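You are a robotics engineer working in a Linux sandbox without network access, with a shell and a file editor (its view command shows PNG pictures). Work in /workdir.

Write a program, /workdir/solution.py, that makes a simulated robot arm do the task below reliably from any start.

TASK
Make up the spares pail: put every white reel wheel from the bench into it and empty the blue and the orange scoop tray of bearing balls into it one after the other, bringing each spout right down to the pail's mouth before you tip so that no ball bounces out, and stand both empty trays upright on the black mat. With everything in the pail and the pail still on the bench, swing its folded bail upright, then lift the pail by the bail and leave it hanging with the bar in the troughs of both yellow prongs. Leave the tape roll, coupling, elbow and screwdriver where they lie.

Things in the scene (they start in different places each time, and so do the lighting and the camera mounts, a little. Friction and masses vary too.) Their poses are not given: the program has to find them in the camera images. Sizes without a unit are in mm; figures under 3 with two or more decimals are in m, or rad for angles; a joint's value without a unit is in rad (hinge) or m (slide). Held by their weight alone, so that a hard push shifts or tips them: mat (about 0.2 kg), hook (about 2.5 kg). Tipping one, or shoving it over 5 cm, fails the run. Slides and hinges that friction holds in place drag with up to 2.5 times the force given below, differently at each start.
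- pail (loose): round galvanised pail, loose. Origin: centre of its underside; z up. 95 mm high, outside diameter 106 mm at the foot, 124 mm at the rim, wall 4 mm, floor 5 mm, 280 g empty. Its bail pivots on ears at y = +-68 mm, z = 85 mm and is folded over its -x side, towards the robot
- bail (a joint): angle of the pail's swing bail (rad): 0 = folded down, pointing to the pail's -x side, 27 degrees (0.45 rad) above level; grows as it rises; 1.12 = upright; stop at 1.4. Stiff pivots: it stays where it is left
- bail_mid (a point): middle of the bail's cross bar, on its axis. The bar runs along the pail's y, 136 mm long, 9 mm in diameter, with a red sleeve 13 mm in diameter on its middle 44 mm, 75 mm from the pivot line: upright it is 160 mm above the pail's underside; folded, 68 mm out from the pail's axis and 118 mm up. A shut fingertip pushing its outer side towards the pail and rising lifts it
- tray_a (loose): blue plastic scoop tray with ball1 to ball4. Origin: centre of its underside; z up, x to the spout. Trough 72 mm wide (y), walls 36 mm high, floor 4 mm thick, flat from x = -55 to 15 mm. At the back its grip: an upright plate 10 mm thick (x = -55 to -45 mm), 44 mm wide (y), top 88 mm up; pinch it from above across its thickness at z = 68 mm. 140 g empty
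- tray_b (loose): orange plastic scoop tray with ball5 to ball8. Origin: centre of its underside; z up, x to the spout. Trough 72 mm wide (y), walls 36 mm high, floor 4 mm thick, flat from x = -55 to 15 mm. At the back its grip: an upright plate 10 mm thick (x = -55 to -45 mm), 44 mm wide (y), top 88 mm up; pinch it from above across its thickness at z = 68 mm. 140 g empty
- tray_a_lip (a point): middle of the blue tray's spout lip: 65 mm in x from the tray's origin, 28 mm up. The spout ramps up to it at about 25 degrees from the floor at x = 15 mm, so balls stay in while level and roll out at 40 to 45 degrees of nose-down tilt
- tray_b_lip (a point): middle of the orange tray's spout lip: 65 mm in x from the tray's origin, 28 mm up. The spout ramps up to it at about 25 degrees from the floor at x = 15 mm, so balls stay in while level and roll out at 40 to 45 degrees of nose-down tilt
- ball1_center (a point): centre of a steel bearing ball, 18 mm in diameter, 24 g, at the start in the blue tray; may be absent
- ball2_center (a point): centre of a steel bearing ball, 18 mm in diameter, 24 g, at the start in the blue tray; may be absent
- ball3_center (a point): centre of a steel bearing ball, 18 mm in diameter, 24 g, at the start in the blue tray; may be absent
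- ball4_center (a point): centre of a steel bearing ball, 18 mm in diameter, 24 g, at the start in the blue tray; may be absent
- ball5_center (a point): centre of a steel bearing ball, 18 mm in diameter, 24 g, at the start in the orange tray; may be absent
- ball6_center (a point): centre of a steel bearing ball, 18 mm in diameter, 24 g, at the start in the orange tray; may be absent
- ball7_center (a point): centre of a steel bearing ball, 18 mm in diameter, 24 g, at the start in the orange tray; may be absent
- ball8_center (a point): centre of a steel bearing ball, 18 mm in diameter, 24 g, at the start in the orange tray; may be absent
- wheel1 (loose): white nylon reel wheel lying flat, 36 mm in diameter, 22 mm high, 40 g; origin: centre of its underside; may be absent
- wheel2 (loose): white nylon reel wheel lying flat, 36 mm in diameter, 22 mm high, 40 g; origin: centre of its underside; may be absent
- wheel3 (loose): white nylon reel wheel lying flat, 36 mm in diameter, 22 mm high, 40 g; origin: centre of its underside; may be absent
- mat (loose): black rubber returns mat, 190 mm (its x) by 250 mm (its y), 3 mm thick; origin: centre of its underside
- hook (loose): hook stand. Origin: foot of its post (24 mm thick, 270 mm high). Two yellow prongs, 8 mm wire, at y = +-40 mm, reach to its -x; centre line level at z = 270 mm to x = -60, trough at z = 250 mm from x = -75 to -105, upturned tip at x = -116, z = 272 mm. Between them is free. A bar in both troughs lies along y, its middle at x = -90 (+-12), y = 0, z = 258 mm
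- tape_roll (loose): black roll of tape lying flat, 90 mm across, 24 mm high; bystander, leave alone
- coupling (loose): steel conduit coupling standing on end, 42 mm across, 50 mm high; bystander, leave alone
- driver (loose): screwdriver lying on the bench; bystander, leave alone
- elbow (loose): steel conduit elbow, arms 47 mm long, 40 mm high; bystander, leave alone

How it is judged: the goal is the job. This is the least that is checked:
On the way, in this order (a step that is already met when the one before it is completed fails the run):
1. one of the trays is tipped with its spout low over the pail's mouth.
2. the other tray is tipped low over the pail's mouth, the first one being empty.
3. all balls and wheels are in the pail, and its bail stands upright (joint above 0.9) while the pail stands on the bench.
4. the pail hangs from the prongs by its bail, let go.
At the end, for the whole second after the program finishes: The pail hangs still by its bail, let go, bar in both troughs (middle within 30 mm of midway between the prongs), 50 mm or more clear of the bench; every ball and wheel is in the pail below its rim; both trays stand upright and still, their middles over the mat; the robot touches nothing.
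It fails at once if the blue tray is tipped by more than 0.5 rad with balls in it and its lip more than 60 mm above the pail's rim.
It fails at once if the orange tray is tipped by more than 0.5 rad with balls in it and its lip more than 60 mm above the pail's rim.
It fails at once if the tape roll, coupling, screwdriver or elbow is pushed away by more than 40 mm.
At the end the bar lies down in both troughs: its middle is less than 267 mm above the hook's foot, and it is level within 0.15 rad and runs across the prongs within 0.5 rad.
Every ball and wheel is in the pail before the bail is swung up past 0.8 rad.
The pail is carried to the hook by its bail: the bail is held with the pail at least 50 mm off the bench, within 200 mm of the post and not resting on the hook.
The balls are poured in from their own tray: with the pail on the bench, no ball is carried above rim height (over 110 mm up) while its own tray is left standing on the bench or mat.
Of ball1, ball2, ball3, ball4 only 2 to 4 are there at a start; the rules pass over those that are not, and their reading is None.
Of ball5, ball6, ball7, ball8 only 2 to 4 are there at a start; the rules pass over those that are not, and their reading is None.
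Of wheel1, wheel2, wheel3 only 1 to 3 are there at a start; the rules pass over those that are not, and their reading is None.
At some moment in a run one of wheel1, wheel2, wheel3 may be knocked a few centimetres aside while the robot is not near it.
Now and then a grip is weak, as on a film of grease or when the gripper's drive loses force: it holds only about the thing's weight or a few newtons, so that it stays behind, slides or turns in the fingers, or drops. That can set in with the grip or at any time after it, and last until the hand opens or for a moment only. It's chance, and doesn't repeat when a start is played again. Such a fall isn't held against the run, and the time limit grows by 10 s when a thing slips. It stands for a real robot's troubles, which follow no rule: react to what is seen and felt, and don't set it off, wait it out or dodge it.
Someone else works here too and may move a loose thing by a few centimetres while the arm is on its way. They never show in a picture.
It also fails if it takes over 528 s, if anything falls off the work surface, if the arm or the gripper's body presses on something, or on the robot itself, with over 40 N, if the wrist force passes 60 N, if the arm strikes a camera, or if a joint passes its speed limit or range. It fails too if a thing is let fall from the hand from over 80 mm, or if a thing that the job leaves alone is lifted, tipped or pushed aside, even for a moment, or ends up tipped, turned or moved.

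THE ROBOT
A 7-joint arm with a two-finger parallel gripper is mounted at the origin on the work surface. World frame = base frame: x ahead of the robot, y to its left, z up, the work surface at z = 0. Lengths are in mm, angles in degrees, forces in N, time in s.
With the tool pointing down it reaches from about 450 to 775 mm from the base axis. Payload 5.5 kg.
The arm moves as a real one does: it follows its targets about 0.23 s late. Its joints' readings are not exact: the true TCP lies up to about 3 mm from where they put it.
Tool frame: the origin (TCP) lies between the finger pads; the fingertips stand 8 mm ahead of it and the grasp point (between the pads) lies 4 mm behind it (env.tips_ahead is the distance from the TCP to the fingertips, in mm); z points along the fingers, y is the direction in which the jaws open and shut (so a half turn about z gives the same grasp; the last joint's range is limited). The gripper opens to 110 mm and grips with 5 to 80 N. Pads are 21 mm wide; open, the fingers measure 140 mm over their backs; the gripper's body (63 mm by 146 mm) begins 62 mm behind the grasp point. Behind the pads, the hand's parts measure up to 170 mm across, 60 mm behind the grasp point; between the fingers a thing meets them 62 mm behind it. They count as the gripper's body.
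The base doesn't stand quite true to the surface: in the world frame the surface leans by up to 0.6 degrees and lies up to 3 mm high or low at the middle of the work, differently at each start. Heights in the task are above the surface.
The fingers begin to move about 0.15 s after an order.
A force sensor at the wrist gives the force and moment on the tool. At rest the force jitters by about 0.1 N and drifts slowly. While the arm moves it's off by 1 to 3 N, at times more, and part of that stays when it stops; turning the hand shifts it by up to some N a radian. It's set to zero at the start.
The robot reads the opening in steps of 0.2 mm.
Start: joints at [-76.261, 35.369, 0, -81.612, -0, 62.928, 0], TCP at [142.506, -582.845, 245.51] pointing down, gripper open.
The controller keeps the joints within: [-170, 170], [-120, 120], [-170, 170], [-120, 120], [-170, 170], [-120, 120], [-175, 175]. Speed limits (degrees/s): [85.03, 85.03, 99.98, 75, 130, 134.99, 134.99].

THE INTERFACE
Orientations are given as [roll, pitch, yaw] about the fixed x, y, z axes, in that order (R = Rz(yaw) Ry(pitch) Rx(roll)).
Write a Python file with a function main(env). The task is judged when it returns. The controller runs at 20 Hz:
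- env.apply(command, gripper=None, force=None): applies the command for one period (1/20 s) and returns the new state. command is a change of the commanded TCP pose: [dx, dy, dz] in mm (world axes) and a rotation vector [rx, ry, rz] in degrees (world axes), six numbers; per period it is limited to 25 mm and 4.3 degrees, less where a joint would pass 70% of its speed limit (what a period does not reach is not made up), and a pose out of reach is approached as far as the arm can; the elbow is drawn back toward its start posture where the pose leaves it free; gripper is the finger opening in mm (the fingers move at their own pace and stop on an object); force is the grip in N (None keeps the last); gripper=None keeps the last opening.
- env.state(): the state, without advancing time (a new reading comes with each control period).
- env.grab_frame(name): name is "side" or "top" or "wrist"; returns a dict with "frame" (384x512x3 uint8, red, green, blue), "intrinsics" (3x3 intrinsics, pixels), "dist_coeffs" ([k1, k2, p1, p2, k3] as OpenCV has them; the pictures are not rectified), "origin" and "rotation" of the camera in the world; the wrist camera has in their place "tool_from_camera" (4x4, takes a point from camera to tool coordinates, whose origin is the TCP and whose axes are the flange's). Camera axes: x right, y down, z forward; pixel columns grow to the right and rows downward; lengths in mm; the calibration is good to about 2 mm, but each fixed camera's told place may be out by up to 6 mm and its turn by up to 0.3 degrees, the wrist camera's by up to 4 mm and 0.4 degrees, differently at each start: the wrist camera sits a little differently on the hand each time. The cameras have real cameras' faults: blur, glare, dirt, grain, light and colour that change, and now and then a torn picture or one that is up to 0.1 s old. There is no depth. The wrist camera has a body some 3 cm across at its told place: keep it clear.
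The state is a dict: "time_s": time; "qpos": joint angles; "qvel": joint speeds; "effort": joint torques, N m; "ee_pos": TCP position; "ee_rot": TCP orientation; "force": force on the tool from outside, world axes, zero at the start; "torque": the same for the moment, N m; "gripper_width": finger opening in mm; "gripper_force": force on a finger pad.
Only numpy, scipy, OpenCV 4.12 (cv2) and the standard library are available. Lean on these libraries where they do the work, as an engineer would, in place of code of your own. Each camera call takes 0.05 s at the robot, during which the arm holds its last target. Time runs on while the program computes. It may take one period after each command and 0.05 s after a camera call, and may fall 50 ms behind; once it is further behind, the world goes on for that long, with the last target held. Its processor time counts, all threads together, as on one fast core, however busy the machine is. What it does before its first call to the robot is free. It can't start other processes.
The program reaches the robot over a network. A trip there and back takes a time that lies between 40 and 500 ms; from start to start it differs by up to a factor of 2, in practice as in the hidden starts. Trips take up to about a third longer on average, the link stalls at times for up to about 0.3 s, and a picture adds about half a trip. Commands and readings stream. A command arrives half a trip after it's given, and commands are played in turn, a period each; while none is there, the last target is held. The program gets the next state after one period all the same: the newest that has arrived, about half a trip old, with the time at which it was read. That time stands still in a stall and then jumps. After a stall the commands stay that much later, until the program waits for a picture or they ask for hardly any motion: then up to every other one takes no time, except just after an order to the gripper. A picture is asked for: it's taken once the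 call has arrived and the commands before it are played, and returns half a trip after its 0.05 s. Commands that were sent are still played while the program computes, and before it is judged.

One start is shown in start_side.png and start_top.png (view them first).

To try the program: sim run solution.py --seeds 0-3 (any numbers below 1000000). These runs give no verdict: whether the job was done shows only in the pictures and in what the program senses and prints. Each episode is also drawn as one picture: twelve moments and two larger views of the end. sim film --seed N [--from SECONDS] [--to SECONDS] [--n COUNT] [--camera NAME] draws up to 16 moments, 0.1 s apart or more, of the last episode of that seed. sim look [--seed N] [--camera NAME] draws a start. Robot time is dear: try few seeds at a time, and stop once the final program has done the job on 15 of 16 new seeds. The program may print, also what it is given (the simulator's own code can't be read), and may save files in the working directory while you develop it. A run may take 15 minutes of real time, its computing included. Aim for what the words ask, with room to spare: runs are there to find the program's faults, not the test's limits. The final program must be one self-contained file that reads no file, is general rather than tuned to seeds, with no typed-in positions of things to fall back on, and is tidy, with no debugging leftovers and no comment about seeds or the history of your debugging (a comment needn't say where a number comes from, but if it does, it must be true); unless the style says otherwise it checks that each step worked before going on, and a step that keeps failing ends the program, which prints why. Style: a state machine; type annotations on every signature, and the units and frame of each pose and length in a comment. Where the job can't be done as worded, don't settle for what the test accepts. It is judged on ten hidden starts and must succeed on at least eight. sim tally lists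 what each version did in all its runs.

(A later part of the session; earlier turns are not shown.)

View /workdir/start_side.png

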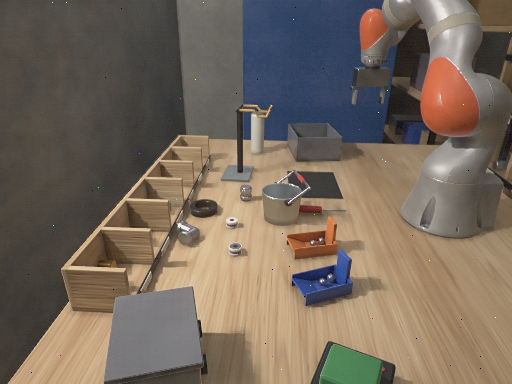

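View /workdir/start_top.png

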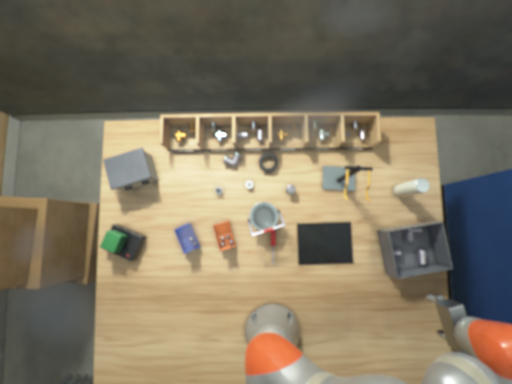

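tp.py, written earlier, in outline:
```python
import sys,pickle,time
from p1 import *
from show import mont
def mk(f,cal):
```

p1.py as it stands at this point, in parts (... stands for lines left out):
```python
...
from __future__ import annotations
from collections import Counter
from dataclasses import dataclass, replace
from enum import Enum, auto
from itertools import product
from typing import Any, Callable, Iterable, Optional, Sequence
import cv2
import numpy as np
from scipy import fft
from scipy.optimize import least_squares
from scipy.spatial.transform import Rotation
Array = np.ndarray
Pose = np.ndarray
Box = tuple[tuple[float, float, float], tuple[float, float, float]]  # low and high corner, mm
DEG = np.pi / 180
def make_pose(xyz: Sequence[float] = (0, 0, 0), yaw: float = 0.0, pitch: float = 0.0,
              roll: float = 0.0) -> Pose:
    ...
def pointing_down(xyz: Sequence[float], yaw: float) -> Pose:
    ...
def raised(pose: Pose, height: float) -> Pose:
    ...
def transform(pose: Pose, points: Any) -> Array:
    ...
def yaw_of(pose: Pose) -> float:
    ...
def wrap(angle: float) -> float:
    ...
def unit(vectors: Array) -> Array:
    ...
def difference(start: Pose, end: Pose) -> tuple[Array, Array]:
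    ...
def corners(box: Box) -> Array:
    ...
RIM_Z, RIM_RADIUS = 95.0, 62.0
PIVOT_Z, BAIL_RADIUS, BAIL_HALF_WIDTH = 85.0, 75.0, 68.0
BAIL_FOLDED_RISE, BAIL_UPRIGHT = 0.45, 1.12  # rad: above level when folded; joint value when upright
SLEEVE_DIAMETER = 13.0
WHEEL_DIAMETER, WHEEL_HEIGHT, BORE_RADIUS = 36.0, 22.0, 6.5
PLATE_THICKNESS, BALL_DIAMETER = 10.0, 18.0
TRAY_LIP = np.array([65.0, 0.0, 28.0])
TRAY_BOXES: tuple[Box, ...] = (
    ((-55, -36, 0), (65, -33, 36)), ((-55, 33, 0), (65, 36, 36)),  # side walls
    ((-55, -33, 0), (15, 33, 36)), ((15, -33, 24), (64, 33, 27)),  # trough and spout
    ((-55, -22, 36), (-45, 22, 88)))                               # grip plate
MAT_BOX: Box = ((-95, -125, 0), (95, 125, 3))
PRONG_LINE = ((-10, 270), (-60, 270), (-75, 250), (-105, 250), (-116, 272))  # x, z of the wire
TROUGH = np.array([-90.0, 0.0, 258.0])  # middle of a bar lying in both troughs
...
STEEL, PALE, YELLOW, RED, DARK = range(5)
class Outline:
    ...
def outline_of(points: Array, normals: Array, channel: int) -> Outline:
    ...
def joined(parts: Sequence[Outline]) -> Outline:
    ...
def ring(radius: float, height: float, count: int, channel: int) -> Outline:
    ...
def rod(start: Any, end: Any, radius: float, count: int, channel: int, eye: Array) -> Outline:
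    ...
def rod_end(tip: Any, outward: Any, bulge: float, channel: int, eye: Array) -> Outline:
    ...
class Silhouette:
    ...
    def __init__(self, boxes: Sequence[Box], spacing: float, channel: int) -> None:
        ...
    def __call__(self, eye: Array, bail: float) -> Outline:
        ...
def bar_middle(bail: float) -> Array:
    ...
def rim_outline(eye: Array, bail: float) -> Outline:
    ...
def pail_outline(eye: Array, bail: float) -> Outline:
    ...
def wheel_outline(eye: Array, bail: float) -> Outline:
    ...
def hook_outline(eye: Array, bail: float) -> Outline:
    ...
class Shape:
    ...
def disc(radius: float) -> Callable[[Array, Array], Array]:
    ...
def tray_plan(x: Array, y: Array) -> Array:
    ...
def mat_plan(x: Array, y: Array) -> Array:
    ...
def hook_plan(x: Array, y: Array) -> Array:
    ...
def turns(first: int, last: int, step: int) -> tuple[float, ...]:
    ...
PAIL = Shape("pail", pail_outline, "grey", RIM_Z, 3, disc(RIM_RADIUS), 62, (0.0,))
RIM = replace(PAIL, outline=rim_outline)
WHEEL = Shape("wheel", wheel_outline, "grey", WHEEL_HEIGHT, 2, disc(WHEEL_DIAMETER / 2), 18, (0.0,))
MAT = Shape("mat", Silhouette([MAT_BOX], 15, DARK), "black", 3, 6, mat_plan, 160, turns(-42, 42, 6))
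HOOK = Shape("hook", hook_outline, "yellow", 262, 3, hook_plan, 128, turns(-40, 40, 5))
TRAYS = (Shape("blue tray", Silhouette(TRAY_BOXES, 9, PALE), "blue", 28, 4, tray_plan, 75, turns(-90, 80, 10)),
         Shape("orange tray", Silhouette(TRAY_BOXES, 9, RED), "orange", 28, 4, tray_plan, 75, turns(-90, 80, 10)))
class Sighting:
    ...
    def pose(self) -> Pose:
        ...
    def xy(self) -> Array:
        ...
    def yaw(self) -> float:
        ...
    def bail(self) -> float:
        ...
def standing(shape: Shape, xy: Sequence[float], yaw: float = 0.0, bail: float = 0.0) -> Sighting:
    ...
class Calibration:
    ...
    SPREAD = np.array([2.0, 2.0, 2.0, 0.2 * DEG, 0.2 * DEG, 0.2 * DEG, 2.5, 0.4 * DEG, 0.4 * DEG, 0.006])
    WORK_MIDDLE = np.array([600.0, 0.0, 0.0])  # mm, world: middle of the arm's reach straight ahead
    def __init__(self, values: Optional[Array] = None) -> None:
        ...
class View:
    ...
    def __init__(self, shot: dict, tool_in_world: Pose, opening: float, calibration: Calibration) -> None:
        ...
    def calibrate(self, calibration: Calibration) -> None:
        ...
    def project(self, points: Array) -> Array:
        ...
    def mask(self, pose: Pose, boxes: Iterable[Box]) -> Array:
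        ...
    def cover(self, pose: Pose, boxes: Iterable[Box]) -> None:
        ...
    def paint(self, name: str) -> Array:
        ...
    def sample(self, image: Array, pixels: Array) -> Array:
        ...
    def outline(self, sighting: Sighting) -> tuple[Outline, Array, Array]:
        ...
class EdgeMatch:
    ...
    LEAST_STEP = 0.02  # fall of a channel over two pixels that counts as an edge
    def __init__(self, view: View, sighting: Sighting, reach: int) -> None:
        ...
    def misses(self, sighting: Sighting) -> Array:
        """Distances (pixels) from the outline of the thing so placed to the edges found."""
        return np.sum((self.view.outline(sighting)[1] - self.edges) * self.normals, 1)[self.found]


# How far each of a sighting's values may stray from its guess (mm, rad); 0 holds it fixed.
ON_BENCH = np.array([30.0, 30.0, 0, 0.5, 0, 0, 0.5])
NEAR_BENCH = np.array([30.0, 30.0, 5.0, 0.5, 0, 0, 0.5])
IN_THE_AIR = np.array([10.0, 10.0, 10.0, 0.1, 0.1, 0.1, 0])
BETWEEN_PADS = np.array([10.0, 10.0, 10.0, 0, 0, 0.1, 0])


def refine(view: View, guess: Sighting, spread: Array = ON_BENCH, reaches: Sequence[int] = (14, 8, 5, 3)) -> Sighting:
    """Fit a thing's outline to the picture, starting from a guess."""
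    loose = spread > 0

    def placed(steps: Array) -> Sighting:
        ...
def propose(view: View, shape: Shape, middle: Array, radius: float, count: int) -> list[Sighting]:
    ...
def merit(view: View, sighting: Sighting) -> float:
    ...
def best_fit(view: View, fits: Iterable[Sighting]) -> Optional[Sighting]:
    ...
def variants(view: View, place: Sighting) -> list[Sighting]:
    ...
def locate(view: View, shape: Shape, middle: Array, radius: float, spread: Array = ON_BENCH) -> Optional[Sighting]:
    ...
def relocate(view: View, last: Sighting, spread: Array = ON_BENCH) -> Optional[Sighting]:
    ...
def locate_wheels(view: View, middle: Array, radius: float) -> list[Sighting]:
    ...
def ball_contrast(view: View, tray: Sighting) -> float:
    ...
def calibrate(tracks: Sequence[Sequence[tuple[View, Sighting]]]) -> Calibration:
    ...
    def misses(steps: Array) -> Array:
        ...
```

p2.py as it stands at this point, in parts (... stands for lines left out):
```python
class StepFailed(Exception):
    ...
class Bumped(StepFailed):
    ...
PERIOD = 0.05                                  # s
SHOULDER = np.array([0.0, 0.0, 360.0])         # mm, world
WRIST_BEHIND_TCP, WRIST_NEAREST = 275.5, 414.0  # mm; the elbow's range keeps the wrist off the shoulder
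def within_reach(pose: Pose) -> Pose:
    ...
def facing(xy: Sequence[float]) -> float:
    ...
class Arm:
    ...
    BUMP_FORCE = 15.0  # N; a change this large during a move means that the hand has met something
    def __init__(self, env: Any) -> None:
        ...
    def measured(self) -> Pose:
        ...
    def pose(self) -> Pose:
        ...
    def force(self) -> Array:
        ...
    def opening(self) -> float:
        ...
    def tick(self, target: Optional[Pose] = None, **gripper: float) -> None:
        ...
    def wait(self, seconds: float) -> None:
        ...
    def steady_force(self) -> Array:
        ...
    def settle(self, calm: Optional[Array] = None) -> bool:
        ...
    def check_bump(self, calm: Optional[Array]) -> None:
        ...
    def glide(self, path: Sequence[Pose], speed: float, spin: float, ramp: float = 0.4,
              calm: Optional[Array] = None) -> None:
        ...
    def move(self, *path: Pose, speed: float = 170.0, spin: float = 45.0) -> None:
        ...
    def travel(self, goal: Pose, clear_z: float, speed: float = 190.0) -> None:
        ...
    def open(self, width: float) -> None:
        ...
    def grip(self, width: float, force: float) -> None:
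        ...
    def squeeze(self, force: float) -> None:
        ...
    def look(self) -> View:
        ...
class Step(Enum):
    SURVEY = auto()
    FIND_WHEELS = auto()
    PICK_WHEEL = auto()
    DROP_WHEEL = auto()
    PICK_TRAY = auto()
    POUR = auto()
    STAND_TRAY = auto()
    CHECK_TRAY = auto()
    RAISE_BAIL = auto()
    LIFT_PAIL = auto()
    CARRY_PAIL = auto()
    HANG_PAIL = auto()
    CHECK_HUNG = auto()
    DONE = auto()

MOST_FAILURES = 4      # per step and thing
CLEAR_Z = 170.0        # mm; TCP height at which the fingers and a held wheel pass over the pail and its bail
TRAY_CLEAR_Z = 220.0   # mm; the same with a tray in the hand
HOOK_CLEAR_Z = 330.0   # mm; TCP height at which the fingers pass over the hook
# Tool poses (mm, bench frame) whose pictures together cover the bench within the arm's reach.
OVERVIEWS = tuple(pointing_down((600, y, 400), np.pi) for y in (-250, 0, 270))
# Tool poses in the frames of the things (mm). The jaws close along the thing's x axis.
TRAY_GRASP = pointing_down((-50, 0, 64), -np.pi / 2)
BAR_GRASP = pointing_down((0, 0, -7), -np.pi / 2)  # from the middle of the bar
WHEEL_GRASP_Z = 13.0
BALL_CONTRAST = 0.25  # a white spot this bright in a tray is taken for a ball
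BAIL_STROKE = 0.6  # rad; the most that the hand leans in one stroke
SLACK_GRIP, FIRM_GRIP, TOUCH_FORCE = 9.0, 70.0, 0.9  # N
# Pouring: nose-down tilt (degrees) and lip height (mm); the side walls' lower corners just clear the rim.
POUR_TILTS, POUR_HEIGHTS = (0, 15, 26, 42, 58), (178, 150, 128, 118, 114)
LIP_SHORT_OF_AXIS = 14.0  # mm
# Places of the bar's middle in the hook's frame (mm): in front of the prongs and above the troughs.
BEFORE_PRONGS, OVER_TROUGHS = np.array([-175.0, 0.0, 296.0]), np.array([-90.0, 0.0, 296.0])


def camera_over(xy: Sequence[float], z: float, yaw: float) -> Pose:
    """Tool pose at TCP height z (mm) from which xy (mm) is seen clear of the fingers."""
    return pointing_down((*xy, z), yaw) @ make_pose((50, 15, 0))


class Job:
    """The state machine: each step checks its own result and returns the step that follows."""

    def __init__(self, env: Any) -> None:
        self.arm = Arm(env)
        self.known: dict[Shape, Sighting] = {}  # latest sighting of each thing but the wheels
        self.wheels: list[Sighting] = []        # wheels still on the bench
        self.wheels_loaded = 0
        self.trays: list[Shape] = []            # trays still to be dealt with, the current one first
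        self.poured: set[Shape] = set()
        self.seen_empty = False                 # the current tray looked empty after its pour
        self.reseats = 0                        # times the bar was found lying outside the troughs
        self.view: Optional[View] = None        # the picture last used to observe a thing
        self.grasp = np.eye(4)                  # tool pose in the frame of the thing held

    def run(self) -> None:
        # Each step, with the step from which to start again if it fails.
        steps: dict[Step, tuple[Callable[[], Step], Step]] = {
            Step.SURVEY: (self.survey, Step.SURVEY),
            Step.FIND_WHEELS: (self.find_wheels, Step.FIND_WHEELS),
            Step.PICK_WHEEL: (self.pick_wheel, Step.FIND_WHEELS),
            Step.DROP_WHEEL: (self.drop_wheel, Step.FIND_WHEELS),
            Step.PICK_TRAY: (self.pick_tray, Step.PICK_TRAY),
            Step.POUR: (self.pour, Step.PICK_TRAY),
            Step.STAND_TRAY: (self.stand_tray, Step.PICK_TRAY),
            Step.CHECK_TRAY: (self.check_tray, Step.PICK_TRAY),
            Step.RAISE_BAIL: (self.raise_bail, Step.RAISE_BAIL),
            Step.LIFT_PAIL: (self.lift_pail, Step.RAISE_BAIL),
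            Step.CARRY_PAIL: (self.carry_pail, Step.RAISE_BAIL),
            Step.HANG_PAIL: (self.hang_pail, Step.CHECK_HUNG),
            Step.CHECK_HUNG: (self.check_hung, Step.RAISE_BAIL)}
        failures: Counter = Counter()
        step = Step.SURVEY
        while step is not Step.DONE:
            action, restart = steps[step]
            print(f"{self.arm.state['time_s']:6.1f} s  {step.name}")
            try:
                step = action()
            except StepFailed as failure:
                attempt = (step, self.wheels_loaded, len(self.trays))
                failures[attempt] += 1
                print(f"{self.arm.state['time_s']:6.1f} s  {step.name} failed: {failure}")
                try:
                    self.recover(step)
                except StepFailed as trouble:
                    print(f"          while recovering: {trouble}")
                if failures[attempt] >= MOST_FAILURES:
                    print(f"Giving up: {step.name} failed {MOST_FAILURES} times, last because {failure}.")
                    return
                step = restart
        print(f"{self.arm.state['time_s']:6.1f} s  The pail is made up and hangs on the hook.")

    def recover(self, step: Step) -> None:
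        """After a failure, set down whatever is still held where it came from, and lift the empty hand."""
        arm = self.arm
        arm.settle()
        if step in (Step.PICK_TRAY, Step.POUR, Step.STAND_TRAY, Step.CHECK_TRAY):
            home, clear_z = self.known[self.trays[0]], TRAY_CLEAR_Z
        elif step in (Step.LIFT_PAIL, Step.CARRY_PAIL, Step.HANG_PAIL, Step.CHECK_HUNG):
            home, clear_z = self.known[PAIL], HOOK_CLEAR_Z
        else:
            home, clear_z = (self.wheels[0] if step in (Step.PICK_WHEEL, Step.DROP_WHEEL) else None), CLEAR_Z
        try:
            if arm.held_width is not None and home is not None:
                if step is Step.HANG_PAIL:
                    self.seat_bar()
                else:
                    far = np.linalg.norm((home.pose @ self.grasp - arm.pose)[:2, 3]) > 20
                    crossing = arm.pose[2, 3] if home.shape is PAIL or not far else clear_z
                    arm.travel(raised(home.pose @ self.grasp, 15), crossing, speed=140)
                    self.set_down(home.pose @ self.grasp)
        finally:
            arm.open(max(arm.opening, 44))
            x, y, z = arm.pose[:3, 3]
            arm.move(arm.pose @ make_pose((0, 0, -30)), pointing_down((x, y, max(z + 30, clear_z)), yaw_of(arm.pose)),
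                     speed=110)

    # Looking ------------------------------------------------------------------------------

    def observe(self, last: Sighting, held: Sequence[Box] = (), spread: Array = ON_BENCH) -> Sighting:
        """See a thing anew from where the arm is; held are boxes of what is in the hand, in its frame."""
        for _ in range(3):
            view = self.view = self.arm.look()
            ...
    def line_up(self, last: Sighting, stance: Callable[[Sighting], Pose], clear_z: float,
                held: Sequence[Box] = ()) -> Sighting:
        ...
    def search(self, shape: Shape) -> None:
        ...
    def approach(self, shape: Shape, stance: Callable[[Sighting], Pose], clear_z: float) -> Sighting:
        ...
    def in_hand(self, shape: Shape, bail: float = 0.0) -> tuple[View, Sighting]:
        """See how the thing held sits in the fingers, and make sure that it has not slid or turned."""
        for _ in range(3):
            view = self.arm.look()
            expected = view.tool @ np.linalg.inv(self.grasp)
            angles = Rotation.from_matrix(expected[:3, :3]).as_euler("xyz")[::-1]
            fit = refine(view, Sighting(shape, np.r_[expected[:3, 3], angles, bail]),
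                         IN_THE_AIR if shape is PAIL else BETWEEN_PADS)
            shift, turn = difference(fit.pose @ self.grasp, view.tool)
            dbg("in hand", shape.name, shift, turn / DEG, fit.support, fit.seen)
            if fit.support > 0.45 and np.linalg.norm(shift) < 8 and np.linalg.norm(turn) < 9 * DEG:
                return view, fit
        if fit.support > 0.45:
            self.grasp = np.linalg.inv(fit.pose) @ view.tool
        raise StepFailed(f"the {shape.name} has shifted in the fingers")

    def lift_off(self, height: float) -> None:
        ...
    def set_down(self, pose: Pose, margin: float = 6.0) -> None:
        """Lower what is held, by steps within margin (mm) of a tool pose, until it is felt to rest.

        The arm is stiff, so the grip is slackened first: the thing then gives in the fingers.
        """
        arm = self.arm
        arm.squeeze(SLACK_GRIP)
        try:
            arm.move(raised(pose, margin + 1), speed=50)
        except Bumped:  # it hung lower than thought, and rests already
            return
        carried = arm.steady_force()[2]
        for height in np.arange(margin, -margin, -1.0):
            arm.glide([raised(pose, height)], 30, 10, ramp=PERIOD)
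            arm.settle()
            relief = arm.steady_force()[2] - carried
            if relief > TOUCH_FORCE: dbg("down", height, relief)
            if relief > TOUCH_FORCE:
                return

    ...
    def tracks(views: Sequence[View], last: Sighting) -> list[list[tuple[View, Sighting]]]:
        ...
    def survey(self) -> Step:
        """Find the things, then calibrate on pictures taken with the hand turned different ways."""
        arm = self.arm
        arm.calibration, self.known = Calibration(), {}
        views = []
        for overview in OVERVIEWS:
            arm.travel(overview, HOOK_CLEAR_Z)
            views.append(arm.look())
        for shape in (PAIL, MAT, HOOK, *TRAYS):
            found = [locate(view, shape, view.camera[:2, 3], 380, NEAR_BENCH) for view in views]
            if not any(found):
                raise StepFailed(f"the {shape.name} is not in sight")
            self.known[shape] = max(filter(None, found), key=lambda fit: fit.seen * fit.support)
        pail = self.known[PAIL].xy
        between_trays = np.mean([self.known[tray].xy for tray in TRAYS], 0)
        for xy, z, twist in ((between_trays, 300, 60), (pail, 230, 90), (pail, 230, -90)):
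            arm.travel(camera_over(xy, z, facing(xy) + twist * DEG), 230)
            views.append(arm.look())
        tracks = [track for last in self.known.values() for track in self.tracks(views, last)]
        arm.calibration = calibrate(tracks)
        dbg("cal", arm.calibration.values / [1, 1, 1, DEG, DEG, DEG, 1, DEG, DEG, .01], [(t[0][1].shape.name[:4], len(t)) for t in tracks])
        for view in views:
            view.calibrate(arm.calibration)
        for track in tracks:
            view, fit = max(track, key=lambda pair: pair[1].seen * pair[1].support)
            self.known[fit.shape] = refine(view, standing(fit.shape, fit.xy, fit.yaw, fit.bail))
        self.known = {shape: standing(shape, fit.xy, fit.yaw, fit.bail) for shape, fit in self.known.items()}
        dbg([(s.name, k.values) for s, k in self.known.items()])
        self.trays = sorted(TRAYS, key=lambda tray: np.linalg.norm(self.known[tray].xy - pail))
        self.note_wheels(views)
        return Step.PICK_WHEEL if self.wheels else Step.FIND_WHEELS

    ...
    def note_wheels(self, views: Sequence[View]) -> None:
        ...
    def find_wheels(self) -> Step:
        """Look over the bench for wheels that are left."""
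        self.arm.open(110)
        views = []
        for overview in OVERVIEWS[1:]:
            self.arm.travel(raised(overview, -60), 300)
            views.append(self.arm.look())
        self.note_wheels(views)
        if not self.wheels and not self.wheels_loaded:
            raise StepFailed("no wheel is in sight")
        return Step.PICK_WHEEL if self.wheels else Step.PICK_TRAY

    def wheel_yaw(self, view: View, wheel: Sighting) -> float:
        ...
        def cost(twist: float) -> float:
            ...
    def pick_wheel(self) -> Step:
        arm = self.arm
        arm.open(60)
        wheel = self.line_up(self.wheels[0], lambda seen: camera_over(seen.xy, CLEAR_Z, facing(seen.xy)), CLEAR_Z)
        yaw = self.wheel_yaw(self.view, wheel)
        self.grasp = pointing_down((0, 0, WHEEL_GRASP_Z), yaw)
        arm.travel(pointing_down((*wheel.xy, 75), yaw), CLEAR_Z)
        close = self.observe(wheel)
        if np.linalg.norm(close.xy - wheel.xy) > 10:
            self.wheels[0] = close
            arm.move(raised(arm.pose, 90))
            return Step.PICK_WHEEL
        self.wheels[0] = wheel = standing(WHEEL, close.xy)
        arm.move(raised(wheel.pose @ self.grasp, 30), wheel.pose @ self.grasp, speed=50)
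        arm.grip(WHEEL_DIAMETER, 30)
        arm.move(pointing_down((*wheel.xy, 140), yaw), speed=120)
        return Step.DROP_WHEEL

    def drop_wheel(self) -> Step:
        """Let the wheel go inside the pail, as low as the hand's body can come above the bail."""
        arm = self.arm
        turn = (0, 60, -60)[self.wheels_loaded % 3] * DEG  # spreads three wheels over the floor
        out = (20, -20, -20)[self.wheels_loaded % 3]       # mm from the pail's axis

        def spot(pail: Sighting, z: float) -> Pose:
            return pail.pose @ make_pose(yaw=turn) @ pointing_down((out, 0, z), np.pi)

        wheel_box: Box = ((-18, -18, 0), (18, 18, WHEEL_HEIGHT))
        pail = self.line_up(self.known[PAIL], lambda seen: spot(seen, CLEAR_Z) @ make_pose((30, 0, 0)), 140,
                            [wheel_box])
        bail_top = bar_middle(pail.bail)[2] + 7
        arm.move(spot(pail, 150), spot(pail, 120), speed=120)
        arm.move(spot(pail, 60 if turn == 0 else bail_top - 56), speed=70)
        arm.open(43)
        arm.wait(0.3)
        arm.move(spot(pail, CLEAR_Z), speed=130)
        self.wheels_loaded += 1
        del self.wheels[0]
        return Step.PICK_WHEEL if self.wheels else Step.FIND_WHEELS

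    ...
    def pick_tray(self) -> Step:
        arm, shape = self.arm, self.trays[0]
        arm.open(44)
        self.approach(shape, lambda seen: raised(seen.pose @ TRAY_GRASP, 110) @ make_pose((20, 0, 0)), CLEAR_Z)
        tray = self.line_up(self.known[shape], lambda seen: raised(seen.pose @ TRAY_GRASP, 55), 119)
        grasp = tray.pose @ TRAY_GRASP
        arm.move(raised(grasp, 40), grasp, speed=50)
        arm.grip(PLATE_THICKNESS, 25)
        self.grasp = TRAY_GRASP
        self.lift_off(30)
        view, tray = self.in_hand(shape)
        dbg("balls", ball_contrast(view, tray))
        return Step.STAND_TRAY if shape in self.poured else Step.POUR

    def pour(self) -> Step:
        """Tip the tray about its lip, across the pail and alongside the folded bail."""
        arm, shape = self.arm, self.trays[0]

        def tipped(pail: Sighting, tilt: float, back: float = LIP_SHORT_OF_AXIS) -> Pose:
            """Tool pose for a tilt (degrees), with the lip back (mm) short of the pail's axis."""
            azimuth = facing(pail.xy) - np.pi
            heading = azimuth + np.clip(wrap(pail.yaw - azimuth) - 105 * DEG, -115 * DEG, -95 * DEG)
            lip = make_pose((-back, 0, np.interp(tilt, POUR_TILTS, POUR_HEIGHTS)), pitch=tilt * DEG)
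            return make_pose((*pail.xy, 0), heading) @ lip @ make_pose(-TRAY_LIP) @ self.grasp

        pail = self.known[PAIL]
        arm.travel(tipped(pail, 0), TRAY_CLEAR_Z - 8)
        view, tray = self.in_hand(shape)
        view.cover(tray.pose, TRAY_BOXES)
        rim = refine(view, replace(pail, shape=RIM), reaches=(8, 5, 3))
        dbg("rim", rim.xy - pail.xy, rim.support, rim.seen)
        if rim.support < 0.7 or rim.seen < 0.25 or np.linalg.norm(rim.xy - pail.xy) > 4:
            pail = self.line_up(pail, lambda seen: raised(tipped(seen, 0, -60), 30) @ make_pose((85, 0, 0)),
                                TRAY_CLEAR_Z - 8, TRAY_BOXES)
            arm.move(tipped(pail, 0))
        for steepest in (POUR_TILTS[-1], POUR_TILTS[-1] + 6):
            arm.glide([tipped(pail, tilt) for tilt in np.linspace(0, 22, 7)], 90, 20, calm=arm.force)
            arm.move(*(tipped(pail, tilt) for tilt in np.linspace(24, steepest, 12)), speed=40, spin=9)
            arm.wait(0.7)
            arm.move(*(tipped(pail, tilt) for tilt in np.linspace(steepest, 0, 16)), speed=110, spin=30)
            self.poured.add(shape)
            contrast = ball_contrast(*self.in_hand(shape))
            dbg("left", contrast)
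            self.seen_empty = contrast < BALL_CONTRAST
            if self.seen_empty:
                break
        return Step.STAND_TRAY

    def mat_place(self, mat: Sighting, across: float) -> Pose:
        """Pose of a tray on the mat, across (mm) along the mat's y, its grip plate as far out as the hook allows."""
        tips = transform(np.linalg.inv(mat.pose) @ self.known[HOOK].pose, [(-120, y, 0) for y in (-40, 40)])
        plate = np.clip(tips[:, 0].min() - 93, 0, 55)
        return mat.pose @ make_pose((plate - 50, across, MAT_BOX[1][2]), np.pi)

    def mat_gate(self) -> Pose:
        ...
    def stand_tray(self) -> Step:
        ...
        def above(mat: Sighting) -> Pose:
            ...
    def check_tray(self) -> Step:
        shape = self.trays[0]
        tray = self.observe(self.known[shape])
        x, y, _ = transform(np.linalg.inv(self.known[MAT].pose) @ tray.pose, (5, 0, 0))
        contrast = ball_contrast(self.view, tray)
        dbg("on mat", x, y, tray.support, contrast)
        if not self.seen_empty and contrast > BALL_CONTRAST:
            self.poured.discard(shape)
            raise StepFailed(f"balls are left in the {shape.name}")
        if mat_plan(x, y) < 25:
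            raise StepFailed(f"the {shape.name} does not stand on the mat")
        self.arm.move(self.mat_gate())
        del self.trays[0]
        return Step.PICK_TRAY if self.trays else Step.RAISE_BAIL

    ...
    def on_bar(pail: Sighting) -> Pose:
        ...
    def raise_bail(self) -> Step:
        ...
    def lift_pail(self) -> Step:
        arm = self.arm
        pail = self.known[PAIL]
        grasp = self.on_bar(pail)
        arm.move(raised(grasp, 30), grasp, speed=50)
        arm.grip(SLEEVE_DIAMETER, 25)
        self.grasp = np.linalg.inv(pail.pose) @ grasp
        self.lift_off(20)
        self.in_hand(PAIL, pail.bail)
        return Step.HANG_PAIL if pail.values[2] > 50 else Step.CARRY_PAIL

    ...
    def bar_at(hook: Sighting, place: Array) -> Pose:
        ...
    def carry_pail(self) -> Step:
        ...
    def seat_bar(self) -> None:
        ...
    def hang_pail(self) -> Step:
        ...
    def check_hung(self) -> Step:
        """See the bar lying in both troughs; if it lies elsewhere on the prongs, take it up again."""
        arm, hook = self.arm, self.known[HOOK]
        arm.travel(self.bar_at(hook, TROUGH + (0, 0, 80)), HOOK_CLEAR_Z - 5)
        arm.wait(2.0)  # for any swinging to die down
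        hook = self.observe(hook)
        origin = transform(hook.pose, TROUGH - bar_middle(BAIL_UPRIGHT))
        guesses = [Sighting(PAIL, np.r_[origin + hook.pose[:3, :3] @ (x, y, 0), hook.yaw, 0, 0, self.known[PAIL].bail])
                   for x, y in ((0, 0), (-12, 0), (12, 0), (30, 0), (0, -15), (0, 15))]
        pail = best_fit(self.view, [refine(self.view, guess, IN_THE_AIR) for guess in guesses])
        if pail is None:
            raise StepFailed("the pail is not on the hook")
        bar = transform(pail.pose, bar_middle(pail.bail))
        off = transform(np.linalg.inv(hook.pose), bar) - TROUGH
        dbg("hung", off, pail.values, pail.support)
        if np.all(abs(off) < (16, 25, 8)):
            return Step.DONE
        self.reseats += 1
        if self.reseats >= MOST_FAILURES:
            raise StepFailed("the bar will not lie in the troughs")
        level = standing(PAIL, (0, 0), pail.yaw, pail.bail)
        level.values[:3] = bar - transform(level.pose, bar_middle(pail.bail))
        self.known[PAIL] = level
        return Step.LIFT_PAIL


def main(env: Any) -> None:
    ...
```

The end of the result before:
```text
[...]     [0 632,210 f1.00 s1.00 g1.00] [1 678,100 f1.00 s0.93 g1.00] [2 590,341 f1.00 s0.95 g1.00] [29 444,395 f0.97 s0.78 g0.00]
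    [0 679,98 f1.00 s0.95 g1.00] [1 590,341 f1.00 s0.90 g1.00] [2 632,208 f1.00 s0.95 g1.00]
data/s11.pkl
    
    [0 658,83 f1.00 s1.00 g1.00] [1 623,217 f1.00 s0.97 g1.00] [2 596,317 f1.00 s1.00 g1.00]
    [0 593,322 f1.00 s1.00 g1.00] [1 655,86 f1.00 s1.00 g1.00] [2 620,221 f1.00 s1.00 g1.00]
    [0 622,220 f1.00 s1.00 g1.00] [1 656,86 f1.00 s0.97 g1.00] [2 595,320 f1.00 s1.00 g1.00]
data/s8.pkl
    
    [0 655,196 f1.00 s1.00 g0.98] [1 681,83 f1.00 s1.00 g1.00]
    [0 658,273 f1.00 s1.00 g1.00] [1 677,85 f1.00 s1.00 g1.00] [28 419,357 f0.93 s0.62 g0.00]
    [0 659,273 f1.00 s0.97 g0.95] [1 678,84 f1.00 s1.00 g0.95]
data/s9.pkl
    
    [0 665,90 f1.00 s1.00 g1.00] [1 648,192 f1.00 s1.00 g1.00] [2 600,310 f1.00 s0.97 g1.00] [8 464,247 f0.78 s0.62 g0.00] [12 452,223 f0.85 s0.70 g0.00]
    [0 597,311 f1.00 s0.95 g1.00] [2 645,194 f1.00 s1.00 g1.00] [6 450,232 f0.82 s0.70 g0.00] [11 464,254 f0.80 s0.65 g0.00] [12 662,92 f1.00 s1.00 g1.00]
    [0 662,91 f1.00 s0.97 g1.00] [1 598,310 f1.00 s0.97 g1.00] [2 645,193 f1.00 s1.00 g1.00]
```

```bash
cd /workdir; python3 - <<'E'
s=open('p1.py').read()
s=s.replace("BETWEEN_PADS = np.array([10.0, 10.0, 10.0, 0, 0, 0.1, 0])","HELD_BY_PLATE = np.array([10.0, 10.0, 10.0, 0, 0, 0.1, 0])\nHELD_BY_BAR = np.array([10.0, 10.0, 10.0, 0, 0.1, 0.1, 0])").replace("IN_THE_AIR = ","HANGING = ")
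open('p1.py','w').write(s)
s=open('p2.py').read()
def rep(a,b):
    global s
    assert a in s, a
    s=s.replace(a,b)
rep("IN_THE_AIR if shape is PAIL else BETWEEN_PADS","HELD_BY_BAR if shape is PAIL else HELD_BY_PLATE")
rep("        self.reseats = 0                        # times the bar was found lying outside the troughs\n","")
rep("        self.wheels_loaded = 0\n","        self.wheels_loaded, self.wheels_due = 0, 1\n")
rep("        return Step.HANG_PAIL if pail.values[2] > 50 else Step.CARRY_PAIL","        return Step.CARRY_PAIL")
a=s.index('        """See the bar lying in both troughs; if'); b=s.index("def main(")
s=s[:a]+'''        """See the bar lying in both troughs."""
        arm, hook = self.arm, self.known[HOOK]
        arm.travel(self.bar_at(hook, TROUGH + (0, 0, 80)), HOOK_CLEAR_Z - 5)
        arm.wait(2.0)  # for any swinging to die down
        for _ in range(3):
            hook, bail = self.observe(hook), self.known[PAIL].bail
            origins = transform(hook.pose, TROUGH - bar_middle(bail) + np.outer((0, -10, 10), (1, 0, 0)))
            pail = best_fit(self.view, [refine(self.view, Sighting(PAIL, np.r_[origin, hook.yaw, 0, 0, bail]), HANGING)
                                        for origin in origins])
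            if pail is not None:
                off = transform(np.linalg.inv(hook.pose) @ pail.pose, bar_middle(bail)) - TROUGH
                dbg("hung", off, pail.values, pail.support)
                if np.all(abs(off) < (16, 25, 9)):
                    return Step.DONE
        raise StepFailed("the bar is not seen lying in both troughs")


'''+s[b:]
rep("        arm = self.arm\n        arm.settle()\n        if step in","        arm = self.arm\n        if step in")
rep("        try:\n            if arm.held_width is not None and home","        try:\n            arm.settle()\n            if step is Step.DROP_WHEEL and arm.held_width is None and self.over_pail():\n                self.wheels_loaded += 1  # should it have bounced out, the next look at the bench finds it\n            if arm.held_width is not None and home")
rep("    # Looking --",'''    def over_pail(self) -> bool:
        """Whether the hand is above the pail's mouth, or has only just got there."""
        return bool(np.linalg.norm(self.arm.pose[:2, 3] - self.known[PAIL].xy) < RIM_RADIUS + 30)

    # Looking --''')
rep("""        for overview in OVERVIEWS[1:]:
            self.arm.travel(raised(overview, -60), 300)
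            views.append(self.arm.look())
        self.note_wheels(views)
        if not self.wheels and not self.wheels_loaded:
            raise StepFailed("no wheel is in sight")
""","""        for stance in SWEEP + (OVERVIEWS[::-1] if self.wheels_loaded < self.wheels_due else ()):
            self.arm.travel(stance, HOOK_CLEAR_Z)
            views.append(self.arm.look())
            if len(views) >= len(SWEEP):
                self.note_wheels(views)
                if self.wheels:
                    return Step.PICK_WHEEL
        if self.wheels_loaded < self.wheels_due:
            raise StepFailed("a wheel is missing: it is neither in the pail nor seen lying flat on the bench")
        return Step.PICK_TRAY
""")
rep("        return Step.PICK_WHEEL if self.wheels else Step.PICK_TRAY\n","")
rep("# Tool poses in the frames of the things","# Closer tool poses (mm, bench frame) for the bench's left half, under other reflections of the lamps.\nSWEEP = tuple(pointing_down((x, y, HOOK_CLEAR_Z), np.pi) for x, y in ((640, 40), (570, 200), (590, 360)))\n# Tool poses in the frames of the things")
rep("        arm.grip(WHEEL_DIAMETER, 30)\n","        arm.grip(WHEEL_DIAMETER, 50)\n        self.wheels_due = max(self.wheels_due, self.wheels_loaded + 1)\n")
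rep("bail_top - 56","bail_top - 58")
rep("(0, 15, 26, 42, 58), (178","(0, 15, 26, 42, 54), (178")
rep("""            azimuth = facing(pail.xy) - np.pi
            heading = azimuth + np.clip(wrap(pail.yaw - azimuth) - 105 * DEG, -115 * DEG, -95 * DEG)
            lip = make_pose((-back, 0, np.interp(tilt, POUR_TILTS, POUR_HEIGHTS)), pitch=tilt * DEG)
            return make_pose((*pail.xy, 0), heading) @ lip @ make_pose(-TRAY_LIP) @ self.grasp
""","""            return self.tipping(pail, self.pour_heading(pail), tilt, back)
""")
rep("    def pour(self)",'''    def tipping(self, pail: Sighting, heading: float, tilt: float, back: float = LIP_SHORT_OF_AXIS) -> Pose:
        """Tool pose that tilts the tray (degrees), its spout toward heading and back (mm) short of the pail's axis."""
        lip = make_pose((-back, 0, np.interp(tilt, POUR_TILTS, POUR_HEIGHTS)), pitch=tilt * DEG)
        return make_pose((*pail.xy, 0), heading) @ lip @ make_pose(-TRAY_LIP) @ self.grasp

    def pour_heading(self, pail: Sighting) -> float:
        """The spout's direction: across the arm, alongside the bail, and with the wrist leaning clear of the hook."""
        azimuth = facing(pail.xy) - np.pi
        first = np.clip(wrap(pail.yaw - azimuth) - 105 * DEG, -115 * DEG, -95 * DEG)
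        prongs = transform(self.known[HOOK].pose, [(x, y, z) for x, z in PRONG_LINE for y in (-40, 40)])
        for heading in azimuth + np.linspace(first, -125 * DEG, 7):
            wrist = transform(self.tipping(pail, heading, POUR_TILTS[-1]), (0, 0, -WRIST_BEHIND_TCP))
            if np.linalg.norm(prongs - wrist, axis=1).min() > 145:
                break
        return float(heading)

    def pour(self)''')
a=s.index('        """Tip the tray about its lip'); b=s.index("    def mat_place")
s=s[:a]+'''        """Tip the tray about its lip, low over the pail's mouth."""
        arm, shape, pail = self.arm, self.trays[0], self.known[PAIL]
        heading = self.pour_heading(pail)
        arm.travel(self.tipping(pail, heading, 0), TRAY_CLEAR_Z - 8)
        view, tray = self.in_hand(shape)
        view.cover(tray.pose, TRAY_BOXES)
        rim = refine(view, replace(pail, shape=RIM), reaches=(8, 5, 3))
        dbg("rim", rim.xy - pail.xy, rim.support, rim.seen, heading / DEG)
        if rim.support < 0.7 or rim.seen < 0.25 or np.linalg.norm(rim.xy - pail.xy) > 4:
            aside = make_pose((85, 0, -30))  # mm, tool frame: takes the tray out of the camera's way
            pail = self.line_up(pail, lambda seen: self.tipping(seen, heading, 0, -60) @ aside, TRAY_CLEAR_Z - 8,
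                                TRAY_BOXES)
            heading = self.pour_heading(pail)
            arm.move(self.tipping(pail, heading, 0))

        def tilts(first: float, last: float) -> list[Pose]:
            """Tool poses from one tilt to another (degrees)."""
            return [self.tipping(pail, heading, tilt) for tilt in np.linspace(first, last, 14)]

        for steepest in (POUR_TILTS[-1], POUR_TILTS[-1] + 6):
            arm.glide(tilts(0, 22), 90, 20, calm=arm.force)
            arm.move(*tilts(24, steepest), speed=40, spin=9)
            arm.wait(1.0)
            arm.move(*tilts(steepest, 0), speed=110, spin=30)
            self.poured.add(shape)
            self.seen_empty = ball_contrast(*self.in_hand(shape)) < BALL_CONTRAST
            dbg("empty", self.seen_empty)
            if self.seen_empty:
                break
        return Step.STAND_TRAY  # a spot that stays may be on the lens: CHECK_TRAY looks again from elsewhere

'''+s[b:]
rep("""        view, tray = self.in_hand(shape)
        dbg("balls", ball_contrast(view, tray))
""","        self.in_hand(shape)\n")
rep("""        contrast = ball_contrast(self.view, tray)
        dbg("on mat", x, y, tray.support, contrast)
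        if not self.seen_empty and contrast > BALL_CONTRAST:""","""        dbg("on mat", x, y, tray.support)
        if not self.seen_empty and ball_contrast(self.view, tray) > BALL_CONTRAST:""")
rep("        arm.calibration = calibrate(tracks)\n","        if max(map(len, tracks), default=0) < 2:\n            raise StepFailed(\"nothing is seen clearly enough to calibrate on\")\n        arm.calibration = calibrate(tracks)\n")
rep("9.0, 70.0, 0.9","9.0, 75.0, 0.9")
open('p2.py','w').write(s)
E
cat > inject.py <<'E'

_apply=Rec.apply
TODO={'wheel':1,'tray':1,'pail':1}; INJ=[0,None]
def apply(s,c,**k):
    if s.log and INJ[0]==0 and JOB[0].arm.held_width:
        w,z=s.log[-1][7],JOB[0].arm.target[2,3]; f=s.log[-1][8]
        kind='wheel' if w>30 and 60<z<80 else 'tray' if w<11 and 110<z<130 else 'pail' if 11.5<w<14 and f>40 and 200<z<215 else None
        if kind and TODO[kind]: TODO[kind]=0; INJ[0]=14; INJ[1]=w; k=dict(gripper=w+8); print('INJECT',kind,z)
    r=_apply(s,c if INJ[0]==0 else np.zeros(6),**(dict(gripper=0.) if INJ[0]==9 else k))
    if INJ[0]>0:
        INJ[0]-=1; r=dict(r); r['gripper_width']=INJ[1] if INJ[0] else 0.
    return r
Rec.apply=apply
E
cat p1.py p2.py dev_tail.py > dev.py; cat dev.py inject.py > inj.py
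cat > t8.py <<'E'
from tp import *
for t in (38438,80339,81707,23278,80635):
  for f in pickle.load(open(f'data/r{t}.pkl','rb')):
    if 11.5<f['state']['gripper_width']<14:
      v=mk(f,Calibration(f['cal'])); G=make_pose(bar_middle(1.12))@pointing_down((0,0,-7),-np.pi/2); e=v.tool@np.linalg.inv(G)
      g=refine(v,Sighting(PAIL,np.r_[e[:3,3],Rotation.from_matrix(e[:3,:3]).as_euler('xyz')[::-1],1.12]),HELD_BY_BAR)
      a,b=difference(g.pose@G,v.tool); print(t,a,b/DEG,round(g.support,2))
E
python3 t8.py; time sim run inj.py --seeds 7-8 | cut -c1-190
```

```text
38438 [ 3.85  4.26 -1.97] [-3.86  3.72 -0.08] 0.67
38438 [-0.75  2.49 -0.12] [-2.17 -0.33  0.01] 0.76
38438 [ 0.02  2.48 -0.24] [-2.33  0.31 -0.  ] 0.76
80339 [1.82 1.21 0.46] [-1.13  0.56 -0.  ] 0.93
80339 [ 0.66  2.92 -1.09] [-3.06 -0.49  0.02] 0.62
80339 [-1.37  1.31 -2.59] [-1.42 -2.53  0.03] 0.66
81707 [2.06 2.03 0.17] [-1.66  1.05 -0.01] 0.78
81707 [ 5.59 -2.57 -0.96] [2.13 3.58 0.07] 0.51
81707 [ 5.4  -2.06 -1.57] [1.75 3.45 0.06] 0.49
23278 [ 0.47  1.96 -0.35] [-1.86  0.36 -0.  ] 0.81
23278 [-1.02  1.48 -0.69] [-1.92 -0.86  0.01] 0.7
23278 [-1.35  1.35 -0.7 ] [-1.94 -1.16  0.02] 0.79
80635 [-0.07 -0.19  1.98] [-0.06  0.18 -0.  ] 0.77
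80635 [-0.77  1.46  1.44] [-1.71 -0.16  0.  ] 0.67
80635 [-0.65  1.46  1.41] [-1.71 -0.1   0.  ] 0.66
80635 [ 0.02 -0.31  2.51] [-0.07  0.23 -0.  ] 0.57
seed 7: ran (120.79 s, 9.15 s of it while the program computed)
  peaks (forces smoothed over 0.04 s; joint_speed as a share of its limit): {'wrist_N': 1.3, 'joint_speed': 0.44}; upsets: ['wheel2 knocked at 13.7 s']
  printed:
       0.0 s  SURVEY
             cal [-1.16  1.35  0.4  -0.37  0.22  0.16  0.03 -0.38  0.63 -0.18] [('pail', 4), ('mat', 2), ('hook', 1), ('blue', 2), ('oran', 4)]
             [('pail', array([532.77,  55.52,   0.  ,  -0.22,   0.  ,   0.  ,   0.07])), ('mat', array([ 397.13, -262.03,    0.  ,    0.03,    0.  ,    0.  ,    0.  ])), ('hook', array([ 671
             wheels [array([530.85, 354.33]), array([587.68, 335.23])]
      30.4 s  PICK_WHEEL
      44.6 s  PICK_WHEEL failed: the wheel is not where it was
      46.9 s  FIND_WHEELS
             wheels [array([529.71, 352.99])]
      59.1 s  PICK_WHEEL
      68.9 s  PICK_WHEEL failed: the wheel is not where it was
      71.1 s  FIND_WHEELS
             wheels [array([529.69, 353.02])]
      83.2 s  PICK_WHEEL
      92.7 s  PICK_WHEEL failed: the wheel is not where it was
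      94.9 s  FIND_WHEELS
             wheels [array([529.65, 353.01])]
     107.2 s  PICK_WHEEL
     116.8 s  PICK_WHEEL failed: the wheel is not where it was
    Giving up: PICK_WHEEL failed 4 times, last because the wheel is not where it was.
    tag 74268 qmax [76. 52. 22. 97. 13. 88. 95.]
seed 8: ran (360.69 s, 11.53 s of it while the program computed)
  peaks (forces smoothed over 0.04 s; joint_speed as a share of its limit): {'wrist_N': 19.91, 'joint_speed': 0.56}; upsets: ['wheel3 knocked at 16.1 s', 'pail was moved 16 mm at 86.8 s']
  printed:
       0.0 s  SURVEY
             cal [-1.    0.13 -0.31 -0.79  0.19 -0.03 -0.53 -0.01  0.2  -0.09] [('pail', 4), ('mat', 2), ('hook', 1), ('blue', 4), ('oran', 2)]
             [('pail', array([508.96,  61.03,   0.  ,   0.23,   0.  ,   0.  ,   0.21])), ('mat', array([ 375.09, -253.88,    0.  ,   -0.11,    0.  ,    0.  ,    0.  ])), ('hook', array([ 658
             wheels [array([657.3 , 275.69]), array([651.4 , 199.15]), array([678.91,  84.72])]
      33.8 s  PICK_WHEEL
    INJECT wheel 62.52002592960294
      51.1 s  PICK_WHEEL failed: the thing held has slipped out of the fingers
      57.0 s  FIND_WHEELS
             wheels [array([650.6 , 290.83]), array([679.08,  85.71])]
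      69.9 s  PICK_WHEEL
      85.0 s  DROP_WHEEL
      99.8 s  PICK_WHEEL
     113.6 s  DROP_WHEEL
     125.0 s  FIND_WHEELS
             wheels []
     138.2 s  PICK_TRAY
             in hand blue tray [ 0.22  0.89 -0.91] [-1.13  0.48  0.  ] 0.94 0.75
     154.0 s  POUR
    INJECT tray 111.29873320430521
     154.9 s  POUR failed: the thing held has slipped out of the fingers
     160.8 s  PICK_TRAY
             in hand blue tray [-0.13  0.18 -0.9 ] [-0.62  0.24  0.  ] 0.96 0.75
     173.4 s  POUR
             in hand blue tray [ 0.42 -0.21 -1.75] [0.05 1.61 0.  ] 0.89 0.75
             rim [0.07 1.45] 0.85 0.54 -91.6
             in hand blue tray [ 0.29 -0.18 -1.73] [0.04 1.6  0.  ] 0.83 0.75
             empty True
     190.2 s  STAND_TRAY
             in hand blue tray [-0.18  1.26 -2.23] [-0.21  0.02 -0.  ] 0.94 0.75
             down 2.0 10.47
     210.9 s  CHECK_TRAY
             on mat 1.7 -50.99 0.78
     214.8 s  PICK_TRAY
             in hand orange tray [ 0.4   0.89 -0.67] [-1.27  0.42  0.  ] 0.96 0.75
     231.4 s  POUR
             in hand orange tray [ 1.56 -0.45 -1.02] [ 0.07  2.36 -0.  ] 0.87 0.75
             rim [0.11 1.17] 0.78 0.56 -91.6
             in hand orange tray [ 1.69 -0.43 -1.15] [0.07 2.61 0.  ] 0.85 0.75
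             empty True
     248.3 s  STAND_TRAY
             in hand orange tray [-0.03  1.3  -1.21] [-0.48  0.05 -0.  ] 0.94 0.76
             down 4.0 20.64
     266.3 s  CHECK_TRAY
             on mat 1.75 59.77 0.78
     269.5 s  RAISE_BAIL
             pail [517.37  73.43   0.     0.24   0.     0.     0.16] 0.73
             pail [517.17  73.5    0.     0.25   0.     0.     0.65] 0.79
             pail [517.34  73.71   0.     0.24   0.     0.     1.11] 0.74
     302.7 s  LIFT_PAIL
             in hand pail [-0.56  1.94  0.11] [-1.88 -0.66  0.  ] 0.85 0.48
     310.0 s  CARRY_PAIL
    INJECT pail 204.6096693906008
     311.2 s  CARRY_PAIL failed: the thing held has slipped out of the fingers
     317.2 s  RAISE_BAIL
             pail [517.6   72.56   0.     0.19   0.     0.     1.14] 0.79
     324.3 s  LIFT_PAIL
             in hand pail [-0.41  2.27  0.11] [-1.82 -0.34  0.  ] 0.83 0.5
     331.3 s  CARRY_PAIL
             hook [ 659.98 -324.51    0.     -0.05    0.      0.      0.  ] 0.67 0.86
             in hand pail [-1.29  1.79 -0.09] [-1.44 -0.86  0.01] 0.7 0.48
     340.3 s  HANG_PAIL
             down 2.0 6.09
     354.7 s  CHECK_HUNG
             hung [ 1.47 -2.16  1.43] [ 567.56 -318.62   99.49   -0.04    0.01    0.02    1.14] 0.66
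     358.6 s  The pail is made up and hangs on the hook.
    tag 96118 qmax [ 76.  67.  27. 114.  46.  88. 123.]
seed 7 drawn, picture: /workdir/pics/film_18_7.png
seed 8 drawn, picture: /workdir/pics/film_18_8.png
2 run

real	8m17.817s
user	0m0.046s
sys	0m0.015s
```

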